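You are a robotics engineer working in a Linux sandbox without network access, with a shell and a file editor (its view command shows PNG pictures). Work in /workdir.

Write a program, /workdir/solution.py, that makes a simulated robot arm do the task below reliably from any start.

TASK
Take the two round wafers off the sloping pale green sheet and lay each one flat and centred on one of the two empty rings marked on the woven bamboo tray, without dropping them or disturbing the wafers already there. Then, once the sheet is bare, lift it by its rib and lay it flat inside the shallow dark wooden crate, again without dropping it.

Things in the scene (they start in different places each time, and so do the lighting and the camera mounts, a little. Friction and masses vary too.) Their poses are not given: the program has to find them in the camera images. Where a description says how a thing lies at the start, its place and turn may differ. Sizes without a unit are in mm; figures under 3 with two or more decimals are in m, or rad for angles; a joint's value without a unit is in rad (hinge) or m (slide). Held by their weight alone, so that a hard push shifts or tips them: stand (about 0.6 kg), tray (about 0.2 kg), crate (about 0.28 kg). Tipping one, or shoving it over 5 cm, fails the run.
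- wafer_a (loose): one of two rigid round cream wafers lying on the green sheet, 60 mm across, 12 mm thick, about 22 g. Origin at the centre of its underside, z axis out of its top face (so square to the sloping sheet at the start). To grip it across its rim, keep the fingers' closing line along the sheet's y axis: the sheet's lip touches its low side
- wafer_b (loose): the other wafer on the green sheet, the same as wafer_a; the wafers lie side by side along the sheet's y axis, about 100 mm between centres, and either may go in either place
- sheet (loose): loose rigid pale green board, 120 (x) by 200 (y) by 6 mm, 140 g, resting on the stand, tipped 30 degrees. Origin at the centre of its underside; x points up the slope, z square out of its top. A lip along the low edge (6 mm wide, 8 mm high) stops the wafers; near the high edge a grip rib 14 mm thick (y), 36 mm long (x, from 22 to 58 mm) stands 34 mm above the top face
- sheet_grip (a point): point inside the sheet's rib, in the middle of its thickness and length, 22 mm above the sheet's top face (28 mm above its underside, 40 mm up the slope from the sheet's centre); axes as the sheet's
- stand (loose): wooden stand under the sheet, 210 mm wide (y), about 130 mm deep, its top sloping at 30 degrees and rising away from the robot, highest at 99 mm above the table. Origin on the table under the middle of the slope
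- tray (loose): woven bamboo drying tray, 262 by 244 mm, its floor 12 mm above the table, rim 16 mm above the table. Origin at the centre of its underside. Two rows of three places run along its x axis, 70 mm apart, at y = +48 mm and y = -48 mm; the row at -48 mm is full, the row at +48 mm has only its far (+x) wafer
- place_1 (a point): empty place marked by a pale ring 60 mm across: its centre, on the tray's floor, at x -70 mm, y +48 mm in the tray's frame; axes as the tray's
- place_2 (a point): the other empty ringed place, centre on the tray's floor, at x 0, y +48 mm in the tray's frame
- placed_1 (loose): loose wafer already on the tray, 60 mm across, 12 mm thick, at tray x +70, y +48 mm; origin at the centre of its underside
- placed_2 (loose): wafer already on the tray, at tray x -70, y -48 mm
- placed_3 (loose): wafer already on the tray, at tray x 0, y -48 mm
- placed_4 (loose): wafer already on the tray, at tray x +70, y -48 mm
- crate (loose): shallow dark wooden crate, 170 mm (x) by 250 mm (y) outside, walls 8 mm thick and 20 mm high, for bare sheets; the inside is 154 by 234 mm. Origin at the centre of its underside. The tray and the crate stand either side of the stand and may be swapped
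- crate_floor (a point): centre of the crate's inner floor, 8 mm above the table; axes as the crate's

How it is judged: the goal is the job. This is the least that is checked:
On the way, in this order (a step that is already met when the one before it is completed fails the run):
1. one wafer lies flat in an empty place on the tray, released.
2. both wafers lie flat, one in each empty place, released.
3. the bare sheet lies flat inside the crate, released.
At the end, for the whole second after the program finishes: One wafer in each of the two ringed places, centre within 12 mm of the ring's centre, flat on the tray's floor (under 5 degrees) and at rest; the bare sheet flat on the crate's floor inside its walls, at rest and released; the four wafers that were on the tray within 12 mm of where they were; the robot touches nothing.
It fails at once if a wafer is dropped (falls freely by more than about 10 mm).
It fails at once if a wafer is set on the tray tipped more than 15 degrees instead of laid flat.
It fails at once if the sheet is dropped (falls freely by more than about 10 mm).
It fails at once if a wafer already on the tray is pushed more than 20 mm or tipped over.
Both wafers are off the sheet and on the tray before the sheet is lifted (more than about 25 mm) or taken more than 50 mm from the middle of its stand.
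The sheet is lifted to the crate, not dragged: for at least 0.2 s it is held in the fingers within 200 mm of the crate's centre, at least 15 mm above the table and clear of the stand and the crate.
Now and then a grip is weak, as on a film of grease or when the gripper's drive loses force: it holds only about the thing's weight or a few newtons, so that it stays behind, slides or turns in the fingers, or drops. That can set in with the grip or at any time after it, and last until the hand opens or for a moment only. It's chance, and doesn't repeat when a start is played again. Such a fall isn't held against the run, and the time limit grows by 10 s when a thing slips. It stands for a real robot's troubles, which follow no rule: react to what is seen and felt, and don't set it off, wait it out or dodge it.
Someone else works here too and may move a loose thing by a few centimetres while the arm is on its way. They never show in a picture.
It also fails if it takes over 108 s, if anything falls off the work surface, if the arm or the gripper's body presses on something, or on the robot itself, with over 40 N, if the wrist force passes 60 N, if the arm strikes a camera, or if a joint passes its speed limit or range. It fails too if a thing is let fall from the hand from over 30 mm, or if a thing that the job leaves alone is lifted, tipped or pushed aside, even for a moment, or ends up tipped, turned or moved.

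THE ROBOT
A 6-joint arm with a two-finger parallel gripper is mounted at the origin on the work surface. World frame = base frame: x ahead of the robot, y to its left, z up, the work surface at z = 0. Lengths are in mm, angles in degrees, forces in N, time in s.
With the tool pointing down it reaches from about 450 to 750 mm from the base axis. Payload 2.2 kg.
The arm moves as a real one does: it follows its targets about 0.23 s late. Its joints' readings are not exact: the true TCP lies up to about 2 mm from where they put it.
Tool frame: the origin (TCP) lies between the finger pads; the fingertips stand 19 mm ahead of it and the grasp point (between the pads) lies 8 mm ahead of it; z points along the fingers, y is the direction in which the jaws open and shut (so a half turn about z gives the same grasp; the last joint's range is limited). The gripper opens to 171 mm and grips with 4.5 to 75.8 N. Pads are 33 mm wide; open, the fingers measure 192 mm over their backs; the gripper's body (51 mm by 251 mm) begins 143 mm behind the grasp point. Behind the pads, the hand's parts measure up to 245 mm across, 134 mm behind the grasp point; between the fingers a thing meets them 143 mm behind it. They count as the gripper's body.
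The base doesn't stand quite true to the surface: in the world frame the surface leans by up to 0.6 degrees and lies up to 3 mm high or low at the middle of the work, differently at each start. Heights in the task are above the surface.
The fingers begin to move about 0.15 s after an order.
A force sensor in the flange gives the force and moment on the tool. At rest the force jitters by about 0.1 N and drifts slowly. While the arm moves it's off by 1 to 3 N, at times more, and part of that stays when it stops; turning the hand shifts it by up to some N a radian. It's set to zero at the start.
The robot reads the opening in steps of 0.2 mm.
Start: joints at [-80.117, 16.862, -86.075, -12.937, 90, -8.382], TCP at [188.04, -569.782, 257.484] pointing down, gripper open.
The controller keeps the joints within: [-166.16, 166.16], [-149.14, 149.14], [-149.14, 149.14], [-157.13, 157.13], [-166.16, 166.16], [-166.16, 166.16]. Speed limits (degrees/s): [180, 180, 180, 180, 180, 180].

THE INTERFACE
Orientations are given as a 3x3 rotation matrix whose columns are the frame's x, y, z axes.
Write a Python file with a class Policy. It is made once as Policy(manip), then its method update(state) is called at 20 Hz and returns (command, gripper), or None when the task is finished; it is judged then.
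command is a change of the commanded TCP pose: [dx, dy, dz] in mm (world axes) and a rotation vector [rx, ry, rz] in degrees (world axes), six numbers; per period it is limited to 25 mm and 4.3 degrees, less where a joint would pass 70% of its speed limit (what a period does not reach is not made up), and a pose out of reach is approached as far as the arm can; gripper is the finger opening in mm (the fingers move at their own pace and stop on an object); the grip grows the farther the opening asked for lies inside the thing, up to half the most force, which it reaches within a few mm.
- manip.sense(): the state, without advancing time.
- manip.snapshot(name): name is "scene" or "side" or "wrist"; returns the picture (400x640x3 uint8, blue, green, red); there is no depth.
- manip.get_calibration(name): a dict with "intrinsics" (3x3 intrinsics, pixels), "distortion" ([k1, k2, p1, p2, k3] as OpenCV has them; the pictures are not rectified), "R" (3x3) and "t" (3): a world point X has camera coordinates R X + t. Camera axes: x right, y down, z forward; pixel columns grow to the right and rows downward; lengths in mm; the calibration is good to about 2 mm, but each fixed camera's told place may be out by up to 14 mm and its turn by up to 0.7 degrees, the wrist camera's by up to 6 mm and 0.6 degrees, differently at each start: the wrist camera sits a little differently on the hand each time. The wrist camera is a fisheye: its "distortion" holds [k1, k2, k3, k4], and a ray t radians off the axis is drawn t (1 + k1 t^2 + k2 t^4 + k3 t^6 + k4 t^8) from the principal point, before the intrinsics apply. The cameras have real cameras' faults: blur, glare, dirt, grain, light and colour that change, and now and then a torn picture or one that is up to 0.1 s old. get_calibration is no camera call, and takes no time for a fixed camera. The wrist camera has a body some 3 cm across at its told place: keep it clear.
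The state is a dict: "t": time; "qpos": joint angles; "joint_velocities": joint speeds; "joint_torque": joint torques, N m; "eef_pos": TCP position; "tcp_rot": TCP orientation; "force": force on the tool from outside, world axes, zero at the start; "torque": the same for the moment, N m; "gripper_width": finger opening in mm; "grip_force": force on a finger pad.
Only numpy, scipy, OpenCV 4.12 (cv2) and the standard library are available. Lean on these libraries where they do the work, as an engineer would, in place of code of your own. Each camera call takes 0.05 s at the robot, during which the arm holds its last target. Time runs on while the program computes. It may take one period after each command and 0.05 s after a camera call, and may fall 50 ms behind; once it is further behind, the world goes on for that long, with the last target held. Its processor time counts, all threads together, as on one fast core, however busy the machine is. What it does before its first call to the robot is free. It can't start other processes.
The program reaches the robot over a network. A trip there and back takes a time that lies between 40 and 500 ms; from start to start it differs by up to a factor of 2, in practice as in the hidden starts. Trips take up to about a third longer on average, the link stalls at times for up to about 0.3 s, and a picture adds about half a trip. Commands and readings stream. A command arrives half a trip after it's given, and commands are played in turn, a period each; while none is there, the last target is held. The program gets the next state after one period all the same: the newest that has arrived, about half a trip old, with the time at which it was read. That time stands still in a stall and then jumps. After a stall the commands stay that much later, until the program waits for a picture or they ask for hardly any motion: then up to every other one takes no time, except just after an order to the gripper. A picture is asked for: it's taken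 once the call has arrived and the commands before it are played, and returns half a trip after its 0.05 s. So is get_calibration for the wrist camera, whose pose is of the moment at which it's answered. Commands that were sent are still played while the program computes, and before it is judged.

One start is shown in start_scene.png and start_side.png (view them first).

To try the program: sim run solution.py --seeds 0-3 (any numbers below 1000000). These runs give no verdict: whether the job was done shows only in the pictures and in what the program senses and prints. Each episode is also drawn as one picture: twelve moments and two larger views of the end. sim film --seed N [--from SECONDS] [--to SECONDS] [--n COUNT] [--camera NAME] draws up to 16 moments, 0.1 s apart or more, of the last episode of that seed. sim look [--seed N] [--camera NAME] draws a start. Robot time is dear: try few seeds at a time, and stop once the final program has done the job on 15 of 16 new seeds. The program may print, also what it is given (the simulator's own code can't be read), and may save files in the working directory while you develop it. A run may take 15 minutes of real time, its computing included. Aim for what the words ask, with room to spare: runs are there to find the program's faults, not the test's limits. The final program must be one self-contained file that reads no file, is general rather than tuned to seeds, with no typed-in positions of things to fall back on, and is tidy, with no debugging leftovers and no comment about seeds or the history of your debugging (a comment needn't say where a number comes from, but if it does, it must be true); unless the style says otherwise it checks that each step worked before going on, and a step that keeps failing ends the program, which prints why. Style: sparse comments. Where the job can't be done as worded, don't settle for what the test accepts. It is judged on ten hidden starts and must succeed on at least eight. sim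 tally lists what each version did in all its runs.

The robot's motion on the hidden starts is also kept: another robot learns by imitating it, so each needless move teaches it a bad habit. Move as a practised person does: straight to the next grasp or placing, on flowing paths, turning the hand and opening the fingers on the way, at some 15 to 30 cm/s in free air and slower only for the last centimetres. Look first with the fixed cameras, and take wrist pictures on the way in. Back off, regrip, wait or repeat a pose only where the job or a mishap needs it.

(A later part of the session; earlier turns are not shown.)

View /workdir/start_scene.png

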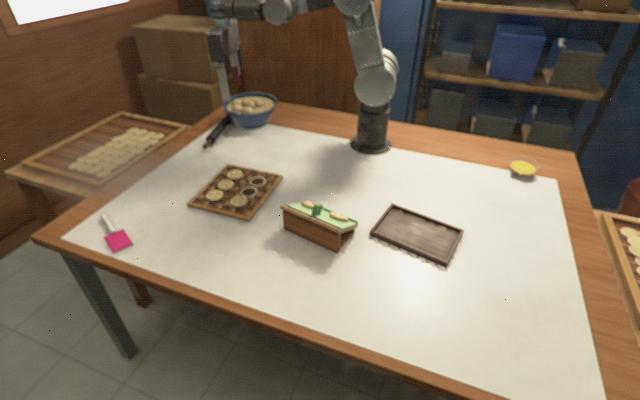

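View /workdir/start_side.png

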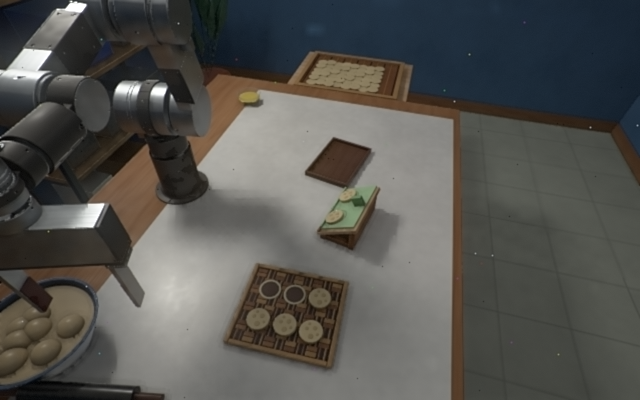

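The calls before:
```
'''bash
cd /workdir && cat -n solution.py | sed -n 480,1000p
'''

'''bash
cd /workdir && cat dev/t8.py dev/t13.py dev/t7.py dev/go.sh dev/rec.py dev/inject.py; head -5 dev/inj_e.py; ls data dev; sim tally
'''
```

```text
   480	    least = corner(np.minimum(reach, knee), link, SPAN[0]) - np.maximum(reach - knee, 0) * np.radians(0.45)
   481	    relief = np.clip(bend, least, corner(reach, link, SPAN[1])) - bend
   482	    return Rotation.from_rotvec(relief[:, None] * np.c_[-np.sin(base), np.cos(base), 0 * base]) * rotations
   483	
   484	
   485	def reachable(frame):
   486	    return join(ease(frame[None, :3, 3], Rotation.from_matrix(frame[None, :3, :3])).as_matrix()[0], frame[:3, 3])
   487	
   488	
   489	def way_out(tool):
   490	    """Direction in which to leave a pose: halfway between straight up and back along the fingers."""
   491	    direction = np.array([0, 0, 1]) - tool[:3, 2]
   492	    return direction / norm(direction)
   493	
   494	
   495	def trajectory(start, vias, goal, speed, turning, gentle=0.0):
   496	    """Tool frames, one a period, on a smooth curve drawn towards the vias.
   497	
   498	    The hand turns over the given share of the way, and the last `gentle` mm are slow.
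   499	    """
   500	    control = np.array([start[:3, 3], *vias, goal[:3, 3]])
   501	    degree = min(3, len(control) - 1)
   502	    knots = np.r_[np.zeros(degree), np.linspace(0, 1, len(control) - degree + 1), np.ones(degree)]
   503	    curve = BSpline(knots, control, degree)
   504	    nodes = np.linspace(0, 1, 200)
   505	    length = np.r_[0, np.cumsum(norm(np.diff(curve(nodes), axis=0), axis=1) + 1e-4)]
   506	
   507	    def poses(along):
   508	        share = np.clip((along / length[-1] - turning[0]) / (turning[1] - turning[0]), 0, 1)
   509	        turned = Rotation.from_rotvec(np.outer(share ** 2 * (3 - 2 * share), turn(start, goal)), degrees=True)
   510	        points = curve(np.interp(along, length, nodes))
   511	        return points, ease(points, turned * Rotation.from_matrix(start[:3, :3]))
   512	
   513	    points, rotations = poses(length)
   514	    swing = np.maximum(abs(np.diff(arm_joints(points, rotations), axis=0)).max(1),
   515	                       1.5 * (rotations[1:] * rotations[:-1].inv()).magnitude())
   516	    effort = np.maximum(np.diff(length), np.degrees(swing) * speed / JOINT_SPEED)
   517	    done = np.cumsum(effort) - effort / 2
   518	    left = effort.sum() - done
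   519	    pace = np.minimum(speed, np.sqrt(2 * ACCELERATION * np.minimum(done, left)))
   520	    if gentle:
   521	        pace = np.minimum(pace, np.sqrt(SLOW ** 2 + ACCELERATION * np.maximum(left - gentle, 0)))
   522	    times = np.r_[0, np.cumsum(effort / pace)]
   523	    along = np.interp(np.arange(-PERIOD, times[-1] + 3 * PERIOD, PERIOD), times, length)
   524	    points, rotations = poses(np.convolve(along, np.ones(3) / 3, "valid"))
   525	    return [join(rot, point) for rot, point in zip(rotations.as_matrix(), points)]
   526	
   527	
   528	# ---------------------------------------------------------------- what is where
   529	
   530	class Scene:
   531	    """The latest poses. The stand's frame is that of the sheet at rest on it."""
   532	
   533	    def __init__(self, stand, tray, crate):
   534	        self.stand, self.sheet, self.tray, self.crate = stand, stand, tray, crate
   535	        self.free = list(PLACES)
   536	        self.loose = [stand @ shift(-24, y, SHEET_THICKNESS) for y in (-50, 50)]
   537	
   538	    @property
   539	    def table(self):
   540	        return (self.tray[2, 3] + self.stand[2, 3] - SHEET_HEIGHT) / 2
   541	
   542	    def place(self, spot):
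   543	        return self.tray @ shift(*spot, TRAY_FLOOR)
   544	
   545	    def laid(self):
   546	        return [self.place(spot) for spot in TAKEN + PLACES if spot not in self.free]
   547	
   548	    def on_sheet(self, wafer):
   549	        return np.all(abs(offset(self.stand, wafer) - (0, 0, SHEET_THICKNESS)) < (75, 110, 8))
   550	
   551	    def see_stand(self, view):
   552	        """Update the stand while the sheet is on it; the wafers on the sheet go with it."""
   553	        stand, support = find_sheet(view, levelled(self.stand, SLOPE))
   554	        if support > GOOD_FIT:
   555	            self.loose = [stand @ inv(self.stand) @ wafer if self.on_sheet(wafer) else wafer for wafer in self.loose]
   556	            self.stand = self.sheet = stand
   557	        return support > GOOD_FIT
   558	
   559	    def see_tray(self, view, rings=None):
   560	        tray, support = find_tray(view, self.tray, self.free if rings is None else rings)
   561	        if support > GOOD_FIT:
   562	            self.tray = tray
   563	        return support > GOOD_FIT
   564	
   565	    def see_crate(self, view):
   566	        crate, support = find_crate(view, moved(self.crate, [0, 0, self.table - self.crate[2, 3], 0, 0, 0]))
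   567	        if support > GOOD_FIT:
   568	            self.crate = crate
   569	        return support > GOOD_FIT
   570	
   571	    def ground(self, points, wafers):
   572	        """Height of whatever lies below or above each point."""
   573	        blocks = [(self.tray, 137, 123, 16), (self.tray, 124, 109, TRAY_FLOOR),
   574	                  (self.crate, 85, 125, 20), (self.crate, 77, 117, CRATE_FLOOR),
   575	                  (self.stand, 72, 106, 0), (self.stand, 60, 100, SHEET_THICKNESS),
   576	                  (self.stand @ shift(-57), 3, 100, 14), (self.stand @ shift(40), 18, 7, 40)]
   577	        height = np.full(len(points), self.table)
   578	        for frame, half_x, half_y, top in blocks + [(wafer, None, None, WAFER_THICKNESS) for wafer in wafers]:
   579	            local = apply(inv(frame), points)
   580	            rise = (top - local[:, 2]) / frame[2, 2]
   581	            x, y, _ = (local + np.outer(rise, frame[2, :3])).T
   582	            inside = np.hypot(x, y) < WAFER_RADIUS if half_x is None else (abs(x) < half_x) & (abs(y) < half_y)
   583	            height[inside] = (points[:, 2] + rise)[inside]
   584	        return height
   585	
   586	    def resting(self, wafer):
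   587	        """How a stray wafer comes to rest at a spot: flat, or leaning on a rim or on another wafer."""
   588	        spots = np.vstack([circle(0, 0, 0, radius, ANY, 24)[:, :3] for radius in (13, 26)])
   589	        heights = self.ground(wafer[:3, 3] + spots, self.laid())
   590	        heights[heights > self.table + 30] = self.table
   591	        z, *slopes = linprog([1, 0, 0], -np.c_[np.ones(len(spots)), spots[:, :2]], -heights,
   592	                             bounds=[(None, None), (-0.5, 0.5), (-0.5, 0.5)]).x
   593	        tilt = np.degrees(np.arctan([slopes[1], -slopes[0], 0]))
   594	        return moved(pose((*wafer[:2, 3], z), yaw_of(self.tray)), [0, 0, 0, *tilt])
   595	
   596	    def wafer_grasp(self, wafer):
   597	        """Tool frame and opening with which the fingers get furthest down a wafer's rim."""
   598	        others = self.laid() + [other for other in self.loose if distance(other, wafer) > 15]
   599	        options = []
   600	        for opening in (WAFER_OPENING, 68.0):
   601	            across = np.linspace(WAFER_RADIUS + 1, opening / 2 + 13, 5)
   602	            soles = box(np.linspace(-18, 18, 7), np.r_[across, -across], [0])
   603	            for spin in range(-90, 91, 10):
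   604	                points = apply(wafer @ pose(yaw=spin), soles)
   605	                gap = max(TIP_GAP, (self.ground(points, others) - points[:, 2]).max() * wafer[2, 2] + 1.5)
   606	                cost = gap + abs(spin) / 100 + (WAFER_OPENING - opening) / 20
   607	                options.append((cost, wafer @ pose((0, 0, gap + FINGERTIP), spin) @ DOWN, opening))
   608	        _, grasp, opening = min(options, key=lambda option: option[0])
   609	        if offset(wafer, grasp)[2] - FINGERTIP > WAFER_THICKNESS - 2:
   610	            raise Mishap("there is no room for the fingers round the wafer")
   611	        dip = 16.5 * np.sin(np.radians(lean(reachable(grasp), grasp)))
   612	        return reachable(grasp @ shift(z=-0.6 * dip)), opening
   613	
   614	    def without_laid(self, view):
   615	        """A view with the wafers in their places masked out; one that fell on top of them still shows in part."""
   616	        for wafer in self.laid():
   617	            view = view.without(wafer, WAFER_HULL)
   618	        return view
   619	
   620	    def strays(self, view):
   621	        """The wafers in a view that have not been ticked off."""
   622	        unexplained = self.without_laid(view)
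   623	        rest = unexplained.without(self.tray, box((-125, 125), (-110, 110), [16])).without(self.stand, STAND_HULL)
   624	        found = []
   625	        for wafer in (find_wafers(unexplained, self.place((0, 0)), (135, 120), 0.3, 0.2)
   626	                      + find_wafers(view, self.stand @ shift(z=SHEET_THICKNESS), (45, 90), 0.35)
   627	                      + find_wafers(rest, shift(*WORK_CENTRE, self.table), WORK_HALF, 0.45, step=4)):
   628	            wafer, support = self.refine_wafer(view, wafer)
   629	            if support > GOOD_FIT and roughness(view, wafer) < 0.053 and apart(wafer, found):
   630	                found.append(wafer)
   631	        return found
   632	
   633	    def far_strays(self, view):
   634	        """The wafers on the open table in a fixed camera's view, which is first lined up on the tray."""
   635	        tray, support = find_tray(view, self.tray, self.free)
   636	        if support > GOOD_FIT:
   637	            view.set_camera(shift(*(self.tray - tray)[:3, 3]) @ view.camera)
   638	        view = view.without(self.tray, 1.06 * np.array(TRAY_HULL)).without(self.stand, 1.12 * np.array(STAND_HULL))
   639	        return self.strays(view)
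   640	
   641	    def refine_wafer(self, view, wafer):
   642	        if self.on_sheet(wafer):
   643	            return fit(view, wafer_on_sheet_model, wafer, (8, 8, 0.2, 0.1, 0.1, 0.1), (5, 3, 2), axes=wafer[:3, :3])
   644	        for reaches in ((6, 4), (3, 2)):
   645	            rest, eye = self.resting(wafer), view.camera[:3, 3]
   646	            rest[:3, 3] = eye + (wafer[:3, 3] - eye) * (rest[2, 3] - eye[2]) / (wafer[2, 3] - eye[2])
   647	            wafer, support = fit(view, wafer_top_model, rest, (6, 6, 0.3, 0.3, 0.3, 0.1), reaches)
   648	        return wafer, support
   649	
   650	    def tick_off(self, wafer):
   651	        """Mark a place as filled if this wafer lies flat and centred in it."""
   652	        for spot in self.free:
   653	            if distance(self.place(spot), wafer) < 7 and lean(wafer, self.tray) < 3:
   654	                self.free.remove(spot)
   655	                return True
   656	        return False
   657	
   658	    def sheet_in_crate(self):
   659	        corners = apply(inv(self.crate) @ self.sheet, box((-60, 60), (-100, 100), [0]))
   660	        return np.all(abs(corners - (0, 0, CRATE_FLOOR)) < (78, 118, 7))
   661	
   662	
   663	# ---------------------------------------------------------------- the job
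   664	
   665	class Mishap(Exception):
   666	    """A step went wrong and may be tried again."""
   667	
   668	
   669	class GiveUp(Exception):
   670	    """A step keeps going wrong."""
   671	
   672	
   673	class Policy:
   674	    """The steps are generators that yield the tool's target frame for each period."""
   675	
   676	    def __init__(self, manip):
   677	        self.manip = manip
   678	        self.state = manip.sense()
   679	        self.target, self.opening = START, self.state["gripper_width"]
   680	        self.held_width = 0.0
   681	        self.rest_force = self.state["force"]
   682	        self.lens = manip.get_calibration("wrist")
   683	        self.mount = inv(self.tool) @ inv(join(self.lens["R"], self.lens["t"]))
   684	        self.calibrated = False
   685	        self.scene = None
   686	        self.steps = self.job()
   687	
   688	    def update(self, state):
   689	        self.state = state
   690	        frame = next(self.steps, None)
   691	        if frame is None:
   692	            return None
   693	        command = np.r_[frame[:3, 3] - self.target[:3, 3], turn(self.target, frame)]
   694	        self.target = frame
   695	        return command, self.opening
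   696	
   697	    def job(self):
   698	        try:
   699	            self.survey()
   700	            while self.scene.free:
   701	                yield from self.persist(self.move_wafer, self.recover_wafer)
   702	            yield from self.persist(self.move_sheet, self.recover_sheet)
   703	            yield from self.back_off(60)
   704	            print("done: both wafers are in their rings and the sheet is in the crate")
   705	        except GiveUp as reason:
   706	            print("stopped:", reason)
   707	
   708	    def persist(self, step, recover, tries=5):
   709	        for attempt in range(tries):
   710	            try:
   711	                if attempt and (yield from recover()):
   712	                    return
   713	                yield from step()
   714	                return
   715	            except Mishap as mishap:
   716	                print(f"{self.state['t']:.1f} s: {mishap}")
   717	        raise GiveUp(f"{step.__name__} failed {tries} times")
   718	
   719	    # ---- sensing
   720	
   721	    @property
   722	    def tool(self):
   723	        return join(self.state["tcp_rot"], self.state["eef_pos"])
   724	
   725	    @property
   726	    def pressing(self):
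   727	        """Force against the fingertips, beyond what was felt at the last look."""
   728	        return (self.rest_force - self.state["force"]) @ self.tool[:3, 2]
   729	
   730	    def picture(self, name):
   731	        image = self.manip.snapshot(name)
   732	        self.state = self.manip.sense()
   733	        tool = self.tool
   734	        if name == "wrist":
   735	            # The picture is a little older than the state, and the arm is still closing in on its target.
   736	            lag = np.r_[(tool - self.target)[:3, 3], turn(self.target, tool)]
   737	            tool = moved(tool, 0.45 * lag * (norm(lag) < 8))
   738	            lens, camera = self.lens, tool @ self.mount
   739	        else:
   740	            lens = self.manip.get_calibration(name)
   741	            camera = inv(join(lens["R"], lens["t"]))
   742	        return View(image, lens, camera, tool, self.state["gripper_width"])
   743	
   744	    def survey(self):
   745	        stand = tray = crate = (np.eye(4), 0.0)
   746	        centre, half = shift(*WORK_CENTRE), np.subtract(WORK_HALF, 130)
   747	        for name in ("side", "scene", "side", "scene"):
   748	            view = self.picture(name)
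   749	            stand = best([stand, search_sheet(view, 0, [(SHEET_HEIGHT, SLOPE, 0)], ON_TABLE)])
   750	            view = view.without(stand[0], STAND_HULL)
   751	            tray = best([tray, find_tray(view, centre, PLACES, half, 48)])
   752	            crate = best([crate, find_crate(view.without(tray[0], TRAY_HULL), centre, half, 48)])
   753	            if min(stand[1], tray[1], crate[1]) > GOOD_FIT + 0.1:
   754	                break
   755	        if min(stand[1], tray[1], crate[1]) < GOOD_FIT / 2:
   756	            raise GiveUp("the fixed cameras do not show the sheet, the tray and the crate")
   757	        self.scene = Scene(*(pose((*frame[:2, 3], height), yaw_of(frame), slope) for (frame, _), height, slope in
   758	                             ((stand, SHEET_HEIGHT, SLOPE), (tray, 0, 0), (crate, 0, 0))))
   759	
   760	    def look(self, read, what):
   761	        """Take wrist pictures until `read` makes something of one."""
   762	        yield from self.wait(5)
   763	        for attempt in range(3):
   764	            view = self.picture("wrist")
   765	            if distance(self.tool, self.target) > 5:
   766	                if not attempt:
   767	                    continue
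   768	                yield from self.wait(8)
   769	                self.target = self.tool
   770	            self.rest_force = self.state["force"]
   771	            if not self.calibrated:
   772	                mount, support = find_mount(view, self.mount)
   773	                if support < GOOD_FIT + 0.1 and attempt < 2:
   774	                    continue
   775	                self.mount, self.calibrated = mount, True
   776	                view.set_camera(view.tool @ mount)
   777	            result = read(view)
   778	            if result is not None:
   779	                return result
   780	        raise Mishap(f"cannot make out {what}")
   781	
   782	    # ---- moving
   783	
   784	    def wait(self, periods):
   785	        for _ in range(periods):
   786	            yield self.target
   787	
   788	    def check_hold(self):
   789	        if self.state["gripper_width"] < self.held_width - SQUEEZE / 2:
   790	            self.held_width = 0.0
   791	            raise Mishap("it slipped out of the fingers")
   792	
   793	    def follow(self, frames, limit):
   794	        """Play a trajectory. Stops, and returns True, if the hand meets more than `limit` newtons."""
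   795	        for frame in frames:
   796	            self.check_hold()
   797	            if self.pressing > limit or norm(self.state["force"] - self.rest_force) > CRASH:
   798	                yield from trajectory(self.target, [], self.tool, NEAR_SPEED, (0, 1))
   799	                return True
   800	            yield frame
   801	        return False
   802	
   803	    def fly(self, goal, opening=None, radius=60):
   804	        """Up, over and down to a goal, clearing the stand; the fingers are set once they are in free air."""
   805	        start, end = self.target[:3, 3], goal[:3, 3]
   806	        way = np.linspace(start, end, 20)
   807	        near = np.all(abs(apply(inv(levelled(self.scene.stand)), way)[:, :2]) < np.add((65, 105), radius), axis=1)
   808	        reach = norm((end - start)[:2])
   809	        top = max(start[2], end[2], RIB_HEIGHT + FINGERTIP + 20 if near.any() and reach > 70 else 0)
   810	        out = way_out(self.target)
   811	        lift, above = start + out * (top - start[2]) / out[2], np.r_[end[:2], top]
   812	        inset = (above - lift) * 70 / max(reach, 175)
   813	        vias = [lift, lift + inset] * bool(top > start[2] + 15) + [above - inset, above] * bool(top > end[2] + 15)
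   814	        for frame in trajectory(self.target, vias, reachable(goal), SPEED, (0.06, 0.94)):
   815	            if opening and self.tool[2, 3] > min(top - 30, 100):
   816	                self.opening = opening
   817	            if (yield from self.follow([frame], CRASH)):
   818	                yield from self.back_off(50)
   819	                if self.held_width:
   820	                    return
   821	                raise Mishap("bumped into something on the way")
   822	
   823	    def approach(self, goal, gentle):
   824	        """Line up and come in. Returns True if something stopped the hand."""
   825	        out = way_out(goal)
   826	        height = max((self.target - goal)[:3, 3] @ out, 0)
   827	        vias = [goal[:3, 3] + share * height * out for share in (0.85, 0.55)]
   828	        return (yield from self.follow(trajectory(self.target, vias, goal, NEAR_SPEED, (0, 0.75), gentle), BUMP))
   829	
   830	    def back_off(self, height):
   831	        goal = reachable(shift(z=height) @ self.target)
   832	        yield from trajectory(self.target, [], goal, SPEED, (0, 1))
   833	
   834	    def grip(self, grasp, width):
   835	        if self.state["grip_force"] > FIRM:
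   836	            raise GiveUp("something is caught between the fingers")
   837	        if (yield from self.approach(grasp, 3)) and offset(self.tool, grasp)[2] > 5:
   838	            yield from self.back_off(50)
   839	            raise Mishap("the fingers met something on the way in")
   840	        yield from self.wait(2)
   841	        opening = self.opening
   842	        for _ in range(3):
   843	            self.opening = width - SQUEEZE
   844	            for _ in range(30):
   845	                yield self.target
   846	                felt = self.state["gripper_width"] - width
   847	                if felt < -SQUEEZE / 2 or (felt < 3 and self.state["grip_force"] > FIRM):
   848	                    break
   849	            if abs(felt) < 3 and self.state["grip_force"] > FIRM:
   850	                self.held_width = width
   851	                return
   852	            self.opening = opening
   853	            yield from self.wait(10)
   854	            if abs(felt) >= 3:
   855	                break
   856	            print(f"{self.state['t']:.1f} s: the grip is weak, gripping again")
   857	        yield from self.back_off(50)
   858	        raise Mishap("the fingers got no hold")
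   859	
   860	    def lined_up(self, goal):
   861	        return norm((goal - self.target)[:2, 3]) < 90 and lean(goal, self.target) < 8
   862	
   863	    def set_down(self, goal, opening, gentle):
   864	        """Lower what is held until it is felt to touch, then let go."""
   865	        touched = yield from self.approach(goal @ shift(z=1.3), gentle)
   866	        for _ in range(5):
   867	            for _ in range(24):
   868	                self.check_hold()
   869	                touched = touched or self.pressing > TOUCH
   870	                if touched or offset(self.tool, self.target)[2] < 0.7:
   871	                    break
   872	                yield self.target
   873	            if touched:
   874	                break
   875	            yield self.target @ shift(z=1.5)
   876	        if not touched or offset(self.tool, goal)[2] > gentle + 4:
   877	            yield from self.back_off(45)
   878	            return False
   879	        yield self.target @ shift(z=-max(offset(self.tool, self.target)[2], 0) - 0.6)
   880	        yield from self.wait(2)
   881	        self.opening, self.held_width = opening, 0.0
   882	        return True
   883	
   884	    # ---- wafers
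   885	
   886	    def move_wafer(self):
   887	        if not self.scene.loose and (yield from self.recover_wafer()):
   888	            return
   889	        in_hand, pattern = yield from self.pick_wafer()
   890	        yield from self.lay_wafer(in_hand, pattern)
   891	
   892	    def pick_wafer(self):
   893	        scene = self.scene
   894	
   895	        def read(view):
   896	            if scene.on_sheet(scene.loose[0]):
   897	                if not scene.see_stand(view):
   898	                    return None
   899	                found = find_wafers(view, scene.stand @ shift(z=SHEET_THICKNESS), (45, 90))
   900	                found.sort(key=lambda wafer: distance(wafer, scene.loose[0]))
   901	            else:
   902	                scene.see_tray(view)
   903	                found = find_wafers(scene.without_laid(view), scene.loose[0], (60, 60), share=0.2) + scene.loose[:1]
   904	            for wafer in found:
   905	                wafer, support = scene.refine_wafer(view, wafer)
   906	                if support > GOOD_FIT - 0.1:
   907	                    scene.loose[0] = wafer
   908	                    return view
   909	
   910	        try:
   911	            grasp, _ = scene.wafer_grasp(scene.loose[0])
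   912	            for _ in range(2):
   913	                yield from self.fly(self.above(grasp), WAFER_OPENING)
   914	                view = yield from self.look(read, "the wafer")
   915	                grasp, self.opening = scene.wafer_grasp(scene.loose[0])
   916	                if distance(self.target, self.above(grasp)) < 40:
   917	                    break
   918	        finally:
   919	            wafer = scene.loose.pop(0)
   920	        yield from self.grip(grasp, 2 * WAFER_RADIUS)
   921	        wafer = wafer @ pose(yaw=yaw_of(inv(wafer) @ grasp @ DOWN))
   922	        return inv(self.tool) @ wafer, speckles(view, wafer)
   923	
   924	    def above(self, grasp):
   925	        """Where to take the picture on the way in to a grasp."""
   926	        hover = shift(*way_out(grasp) * 68) @ grasp
   927	        round_tips = apply(hover, box(np.linspace(-30, 30, 5), np.linspace(-65, 65, 9), [FINGERTIP]))
   928	        return shift(z=max((self.scene.ground(round_tips, []) - round_tips[:, 2]).max() + 15, 0)) @ hover
   929	
   930	    def lay_wafer(self, gripped, pattern):
   931	        scene, spot = self.scene, self.scene.free[0]
   932	        in_hand, height = gripped, 45
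   933	
   934	        def read(view):
   935	            self.check_hold()
   936	            wafer = find_held_wafer(view, view.tool @ gripped, pattern)
   937	            return inv(view.tool) @ wafer, scene.see_tray(view.without(wafer, WAFER_HULL))
   938	
   939	        def check(view):
   940	            others = [other for other in scene.free if other != spot]
   941	            scene.see_tray(view, others)
   942	            for wafer in find_wafers(view, scene.place(spot), (30, 30)):
   943	                return scene.refine_wafer(view, wafer)[0]
   944	
   945	        for _ in range(5):
   946	            yield from self.fly(scene.place(spot) @ shift(z=height) @ inv(in_hand))
   947	            in_hand, seen = yield from self.look(read, "the tray")
   948	            height = 45 if seen else height + 30
   949	            slid = not np.allclose(in_hand, gripped)
   950	            if slid:
   951	                print(f"{self.state['t']:.1f} s: the wafer has moved in the fingers")
   952	            goal = reachable(scene.place(spot) @ inv(in_hand))
   953	            if seen and self.lined_up(goal) and (yield from self.set_down(goal, WAFER_OPENING, 9 if slid else 4)):
   954	                break
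   955	        else:
   956	            raise GiveUp("cannot set the wafer down in its ring")
   957	        if not scene.tick_off((yield from self.look(check, "the wafer in its ring"))):
   958	            raise Mishap("the wafer is not centred in its ring")
   959	
   960	    def recover_wafer(self):
   961	        """Find the wafers that are still loose. Returns True if one turns out to lie in a ring."""
   962	        if self.held_width:
   963	            raise GiveUp("stuck with a wafer in the fingers")
   964	        scene, self.opening = self.scene, WAFER_OPENING
   965	        yield from self.back_off(max(150 - self.target[2, 3], 0))
   966	        yield from self.wait(6)
   967	        view = yield from self.look(lambda view: view, "anything")
   968	        scene.see_stand(view)
   969	        scene.see_tray(view)
   970	        seen = scene.strays(view)
   971	        found = [wafer for wafer in seen if not scene.tick_off(wafer)]
   972	        scene.loose = found + [wafer for wafer in scene.loose if apart(wafer, seen, 45)]
   973	        if len(found) < len(seen):
   974	            return True
   975	        for name in ("side", "scene"):
   976	            if len(scene.loose) < len(scene.free):
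   977	                scene.loose += [wafer for wafer in scene.far_strays(self.picture(name)) if apart(wafer, scene.loose, 45)]
   978	        if not scene.loose:
   979	            middle = (scene.stand[:3, 3] + scene.tray[:3, 3]) / 2
   980	            yield from self.fly(pose((*middle[:2] * 0.85, 260), np.degrees(np.arctan2(middle[1], middle[0]))) @ DOWN)
   981	            raise Mishap("the wafer is nowhere in sight")
   982	        scene.loose.sort(key=lambda wafer: (np.any(abs(offset(scene.tray, wafer)[:2]) > 140), distance(wafer, self.target)))
   983	        return False
   984	
   985	    # ---- the sheet
   986	
   987	    def move_sheet(self):
   988	        scene = self.scene
   989	
   990	        def read_sheet(view):
   991	            if scene.sheet is scene.stand:
   992	                return view if scene.see_stand(view) else None
   993	            sheet, support = best([find_sheet(view, scene.sheet, ANYHOW), fit(view, sheet_model, scene.sheet, ANYHOW, (10, 6, 4, 3, 2, 2))])
   994	            if support > GOOD_FIT + 0.1:
   995	                scene.sheet = sheet
   996	                return view
   997	
   998	        def read_crate(view):
   999	            self.check_hold()
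  1000	            sheet, support = find_held_sheet(view, view.tool @ in_hand)
```

```text
import sys; sys.path.insert(0,'dev')
from util import *
S=module(); globals().update({k:v for k,v in S.__dict__.items() if not k.startswith('__')})
for s in (3,6,7,8,9,10,11):
    L=load(f'data/s{s}.pkl'); P,told,mk=pictures(S,L); v=mk(P[0]); C=shift(*WORK_CENTRE); half=np.subtract(WORK_HALF,130)
    st=search_sheet(v,0,[(SHEET_HEIGHT,SLOPE,0)],ON_TABLE); u=v.without(st[0],STAND_HULL); tr=find_tray(u,C,PLACES,half,48); cr=find_crate(u.without(tr[0],TRAY_HULL),C,half,48)
    sc=Scene(st[0],tr[0],cr[0]); M=find_mount(mk(P[1]),told)[0]
    for k in P[1:]:
        if k[2]['gripper_width']<70: continue
        v=mk(k,M); t=time.time(); sc.see_stand(v); sc.see_tray(v); W=sc.strays(v)
        print(s,'%.1f'%k[2]['t'],'sheet',sum(sc.on_sheet(w) for w in W),[(offset(sc.tray,w).round().astype(int).tolist(),round(float(roughness(v,w)),3)) for w in W],'%.2f'%(time.time()-t))
import sys; sys.path.insert(0,'dev')
from util import *
S=module(); globals().update({k:v for k,v in S.__dict__.items() if not k.startswith('__')})
L=load('data/s15.pkl'); P,told,mk=pictures(S,L); M=find_mount(mk(P[1]),told)[0]; ims=[]
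sc=Scene(pose((609.5,8.9,64),-12,30),pose((498,373,1),-4.6),pose((544,-354,0),9.7))
for k in P[2:]:
    if k[0]!='wrist' or k[2]['gripper_width']<70 or k[2]['t']>27: continue
    if k[2]['t']>20: sc.free=[PLACES[1]]
    v=mk(k,M); sc.see_tray(v); c=find_wafers(sc.without_laid(v),sc.place((0,0)),(135,120),.2,.2)
    print(round(k[2]['t'],1),[(offset(sc.tray,w),offset(sc.tray,r[0]),round(r[1],2),round(float(roughness(v,r[0])),3)) for w in c for r in [sc.refine_wafer(v,w)]])
    W=sc.strays(v); print('   ',[offset(sc.tray,w) for w in W]); u=v.project(sc.place((0,-30))[None,:3,3])[0][0].astype(int)
    ims.append(cv2.resize(overlay(S,v,[(wafer_top_model,w) for w in W],4,(max(u[0]-70,0),u[1]-70,u[0]+70,u[1]+70)),(560,560)))
cv2.imwrite('dev/a.png',grid(ims,3))
import sys; sys.path.insert(0,'dev')
from util import *
S=module(); globals().update({k:v for k,v in S.__dict__.items() if not k.startswith('__')})
d=pickle.load(open(sorted(glob.glob('data/p0_*'))[0],'rb')); C=shift(*WORK_CENTRE); half=np.subtract(WORK_HALF,130); low=[]; ims=[]
for s in range(80):
    c=d['side_cal']; v=View(cv2.imread(f'looks/side_{s}.png'),c,inv(join(c['R'],c['t'])),START,171)
    st=search_sheet(v,0,[(SHEET_HEIGHT,SLOPE,0)],ON_TABLE); u=v.without(st[0],STAND_HULL); tr=find_tray(u,C,PLACES,half,48); cr=find_crate(u.without(tr[0],TRAY_HULL),C,half,48)
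    sc=Scene(st[0],tr[0],cr[0]); W=sc.far_strays(v); on=sum(sc.on_sheet(w) for w in W)
    if W:
        print(s,'%.2f %.2f %.2f'%(st[1],tr[1],cr[1]),on,[offset(tr[0],w).round() for w in W if not sc.on_sheet(w)])
        ims.append(overlay(S,v,[(sheet_model,st[0]),(tray_model,tr[0]),(crate_model,cr[0])]+[(wafer_top_model,w) for w in W],1.6,(200,110,420,380)))

sim run ${2:-dev/rec.py} --seeds $1 > dev/out.txt 2>&1; grep -v drawn dev/out.txt | grep -v printed: | sed 's/(forces smoothed.*limit)//'; grep drawn dev/out.txt | head -1
awk '/^seed [0-9]+: /{s=$2} /log \/workdir/{gsub(":","",s); print s,$2}' dev/out.txt | while read s f; do ln -sf $f data/s$s.pkl; done
import sys,pickle,time,os,types,traceback
S=types.ModuleType('S'); exec(compile(open('/workdir/solution.py').read(),'solution.py','exec'),S.__dict__)
class Proxy:
    def __init__(s,m):
        s.m=m; s.f=open('/workdir/data/run_%.2f_%s.pkl'%(time.time(),os.urandom(2).hex()),'wb'); print('log',s.f.name)
    def put(s,*a): pickle.dump(a,s.f); s.f.flush()
    def sense(s): r=s.m.sense(); s.put('sense',r); return r
    def snapshot(s,n): r=s.m.snapshot(n); s.put('snapshot',r,n); return r
    def get_calibration(s,n): r=s.m.get_calibration(n); s.put('cal',r,n); return r
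class Policy:
    def __init__(s,m): s.x=Proxy(m); s.p=S.Policy(s.x)
    def update(s,st):
        s.x.put('state',st); r=s.p.update(st); s.x.put('cmd',r,s.p.target); return r
# test harness: PLAN = [(grasp number, mm travelled since the grip, opening beyond the thing, periods)]
import numpy as np
exec(open('/workdir/dev/rec.py').read())
Base=Policy
class Policy(Base):
    n=0; was=0; left=0; done=set()
    def update(s,st):
        r=Base.update(s,st)
        if r is None: return r
        w=s.p.held_width
        if w and not s.was: s.n+=1; s.p0=s.p.target[:3,3].copy()
        s.was=w
        for k,(n,d,extra,ticks) in enumerate(PLAN):
            if w and n==s.n and k not in s.done and np.linalg.norm(s.p.target[:3,3]-s.p0)>=d:
                s.done=s.done|{k}; s.left=ticks; s.o=st['gripper_width']+extra; print('inject',round(st['t'],1),PLAN[k])
        if s.left>0 and w: s.left-=1; return r[0],s.o
        s.left=0
        return r
PLAN=[(1,345,3,6),(3,300,3,6),(5,110,4,6)]
# test harness: PLAN = [(grasp number, mm travelled since the grip, opening beyond the thing, periods)]
import numpy as np
exec(open('/workdir/dev/rec.py').read())
Base=Policy
data:
cases.pkl
p0_1799219095.348.pkl
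p0_1799219096.599.pkl
p1.pkl
run_1799220480.22.pkl
run_1799221082.28.pkl
run_1799221082.31.pkl
run_1799221082.60.pkl
run_1799221228.82_26d5.pkl
run_1799221228.85_e01f.pkl
run_1799221228.86_410a.pkl
run_1799221228.86_9645.pkl
run_1799221391.31_cecf.pkl
run_1799221431.85_cc9a.pkl
run_1799221634.55_f2a5.pkl
run_1799221665.43_448f.pkl
run_1799221771.43_8238.pkl
run_1799221883.98_e5fc.pkl
run_1799221945.38_45b3.pkl
s10.pkl
s11.pkl
s12.pkl
s13.pkl
s14.pkl
s15.pkl
s16.pkl
s3.pkl
s6.pkl
s7.pkl
s8.pkl
s9.pkl

dev:
a.png
b.png
core.py
go.sh
hand0.py
handfit.py
inj_a.py
inj_b.py
inj_c.py
inj_d.py
inj_e.py
inject.py
kin.py
out.txt
paths.py
probe0.py
probe1.py
rec.py
rect.py
replay.py
t1.py
t10.py
t11.py
t12.py
t13.py
t2.py
t3.py
t4.py
t5.py
t6.py
t7.py
t8.py
t9.py
touch.py
trace.py
tw_a.py
tw_b.py
twist.py
util.py
v1.py
vision.py
vision2.py
version 1, dev/probe0.py: 2 runs, on seeds 0-1; peak wrist force 0 N, highest fall 0 mm, largest shift of a thing to be left alone 0 mm
version 2, dev/probe1.py: 1 runs, on seeds 0; peak wrist force 1 N, highest fall 0 mm, largest shift of a thing to be left alone 0 mm
version 3, dev/rec.py: 8 runs, on seeds 1-5; peak wrist force 60 N, highest fall 0 mm, largest shift of a thing to be left alone 181 mm
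version 4, dev/rec.py: 4 runs, on seeds 6-9; peak wrist force 10 N, highest fall 0 mm, largest shift of a thing to be left alone 10 mm
version 5, dev/inj_a.py: 1 runs, on seeds 10; peak wrist force 10 N, highest fall 103 mm, largest shift of a thing to be left alone 1 mm
version 6, dev/inj_b.py: 1 runs, on seeds 11; peak wrist force 9 N, highest fall 96 mm, largest shift of a thing to be left alone 1 mm
version 7, dev/inj_c.py: 1 runs, on seeds 12; peak wrist force 7 N, highest fall 74 mm, largest shift of a thing to be left alone 0 mm
version 8, dev/inj_d.py: 1 runs, on seeds 13; peak wrist force 7 N, highest fall 67 mm, largest shift of a thing to be left alone 1 mm
version 9, dev/tw_a.py: 1 runs, on seeds 14; peak wrist force 17 N, highest fall 0 mm, largest shift of a thing to be left alone 3 mm
version 10, dev/tw_b.py: 1 runs, on seeds 16; peak wrist force 18 N, highest fall 0 mm, largest shift of a thing to be left alone 11 mm
version 11, dev/inj_e.py: 1 runs, on seeds 15; peak wrist force 7 N, highest fall 92 mm, largest shift of a thing to be left alone 1 mm
The program as it stands hasn't run.
```

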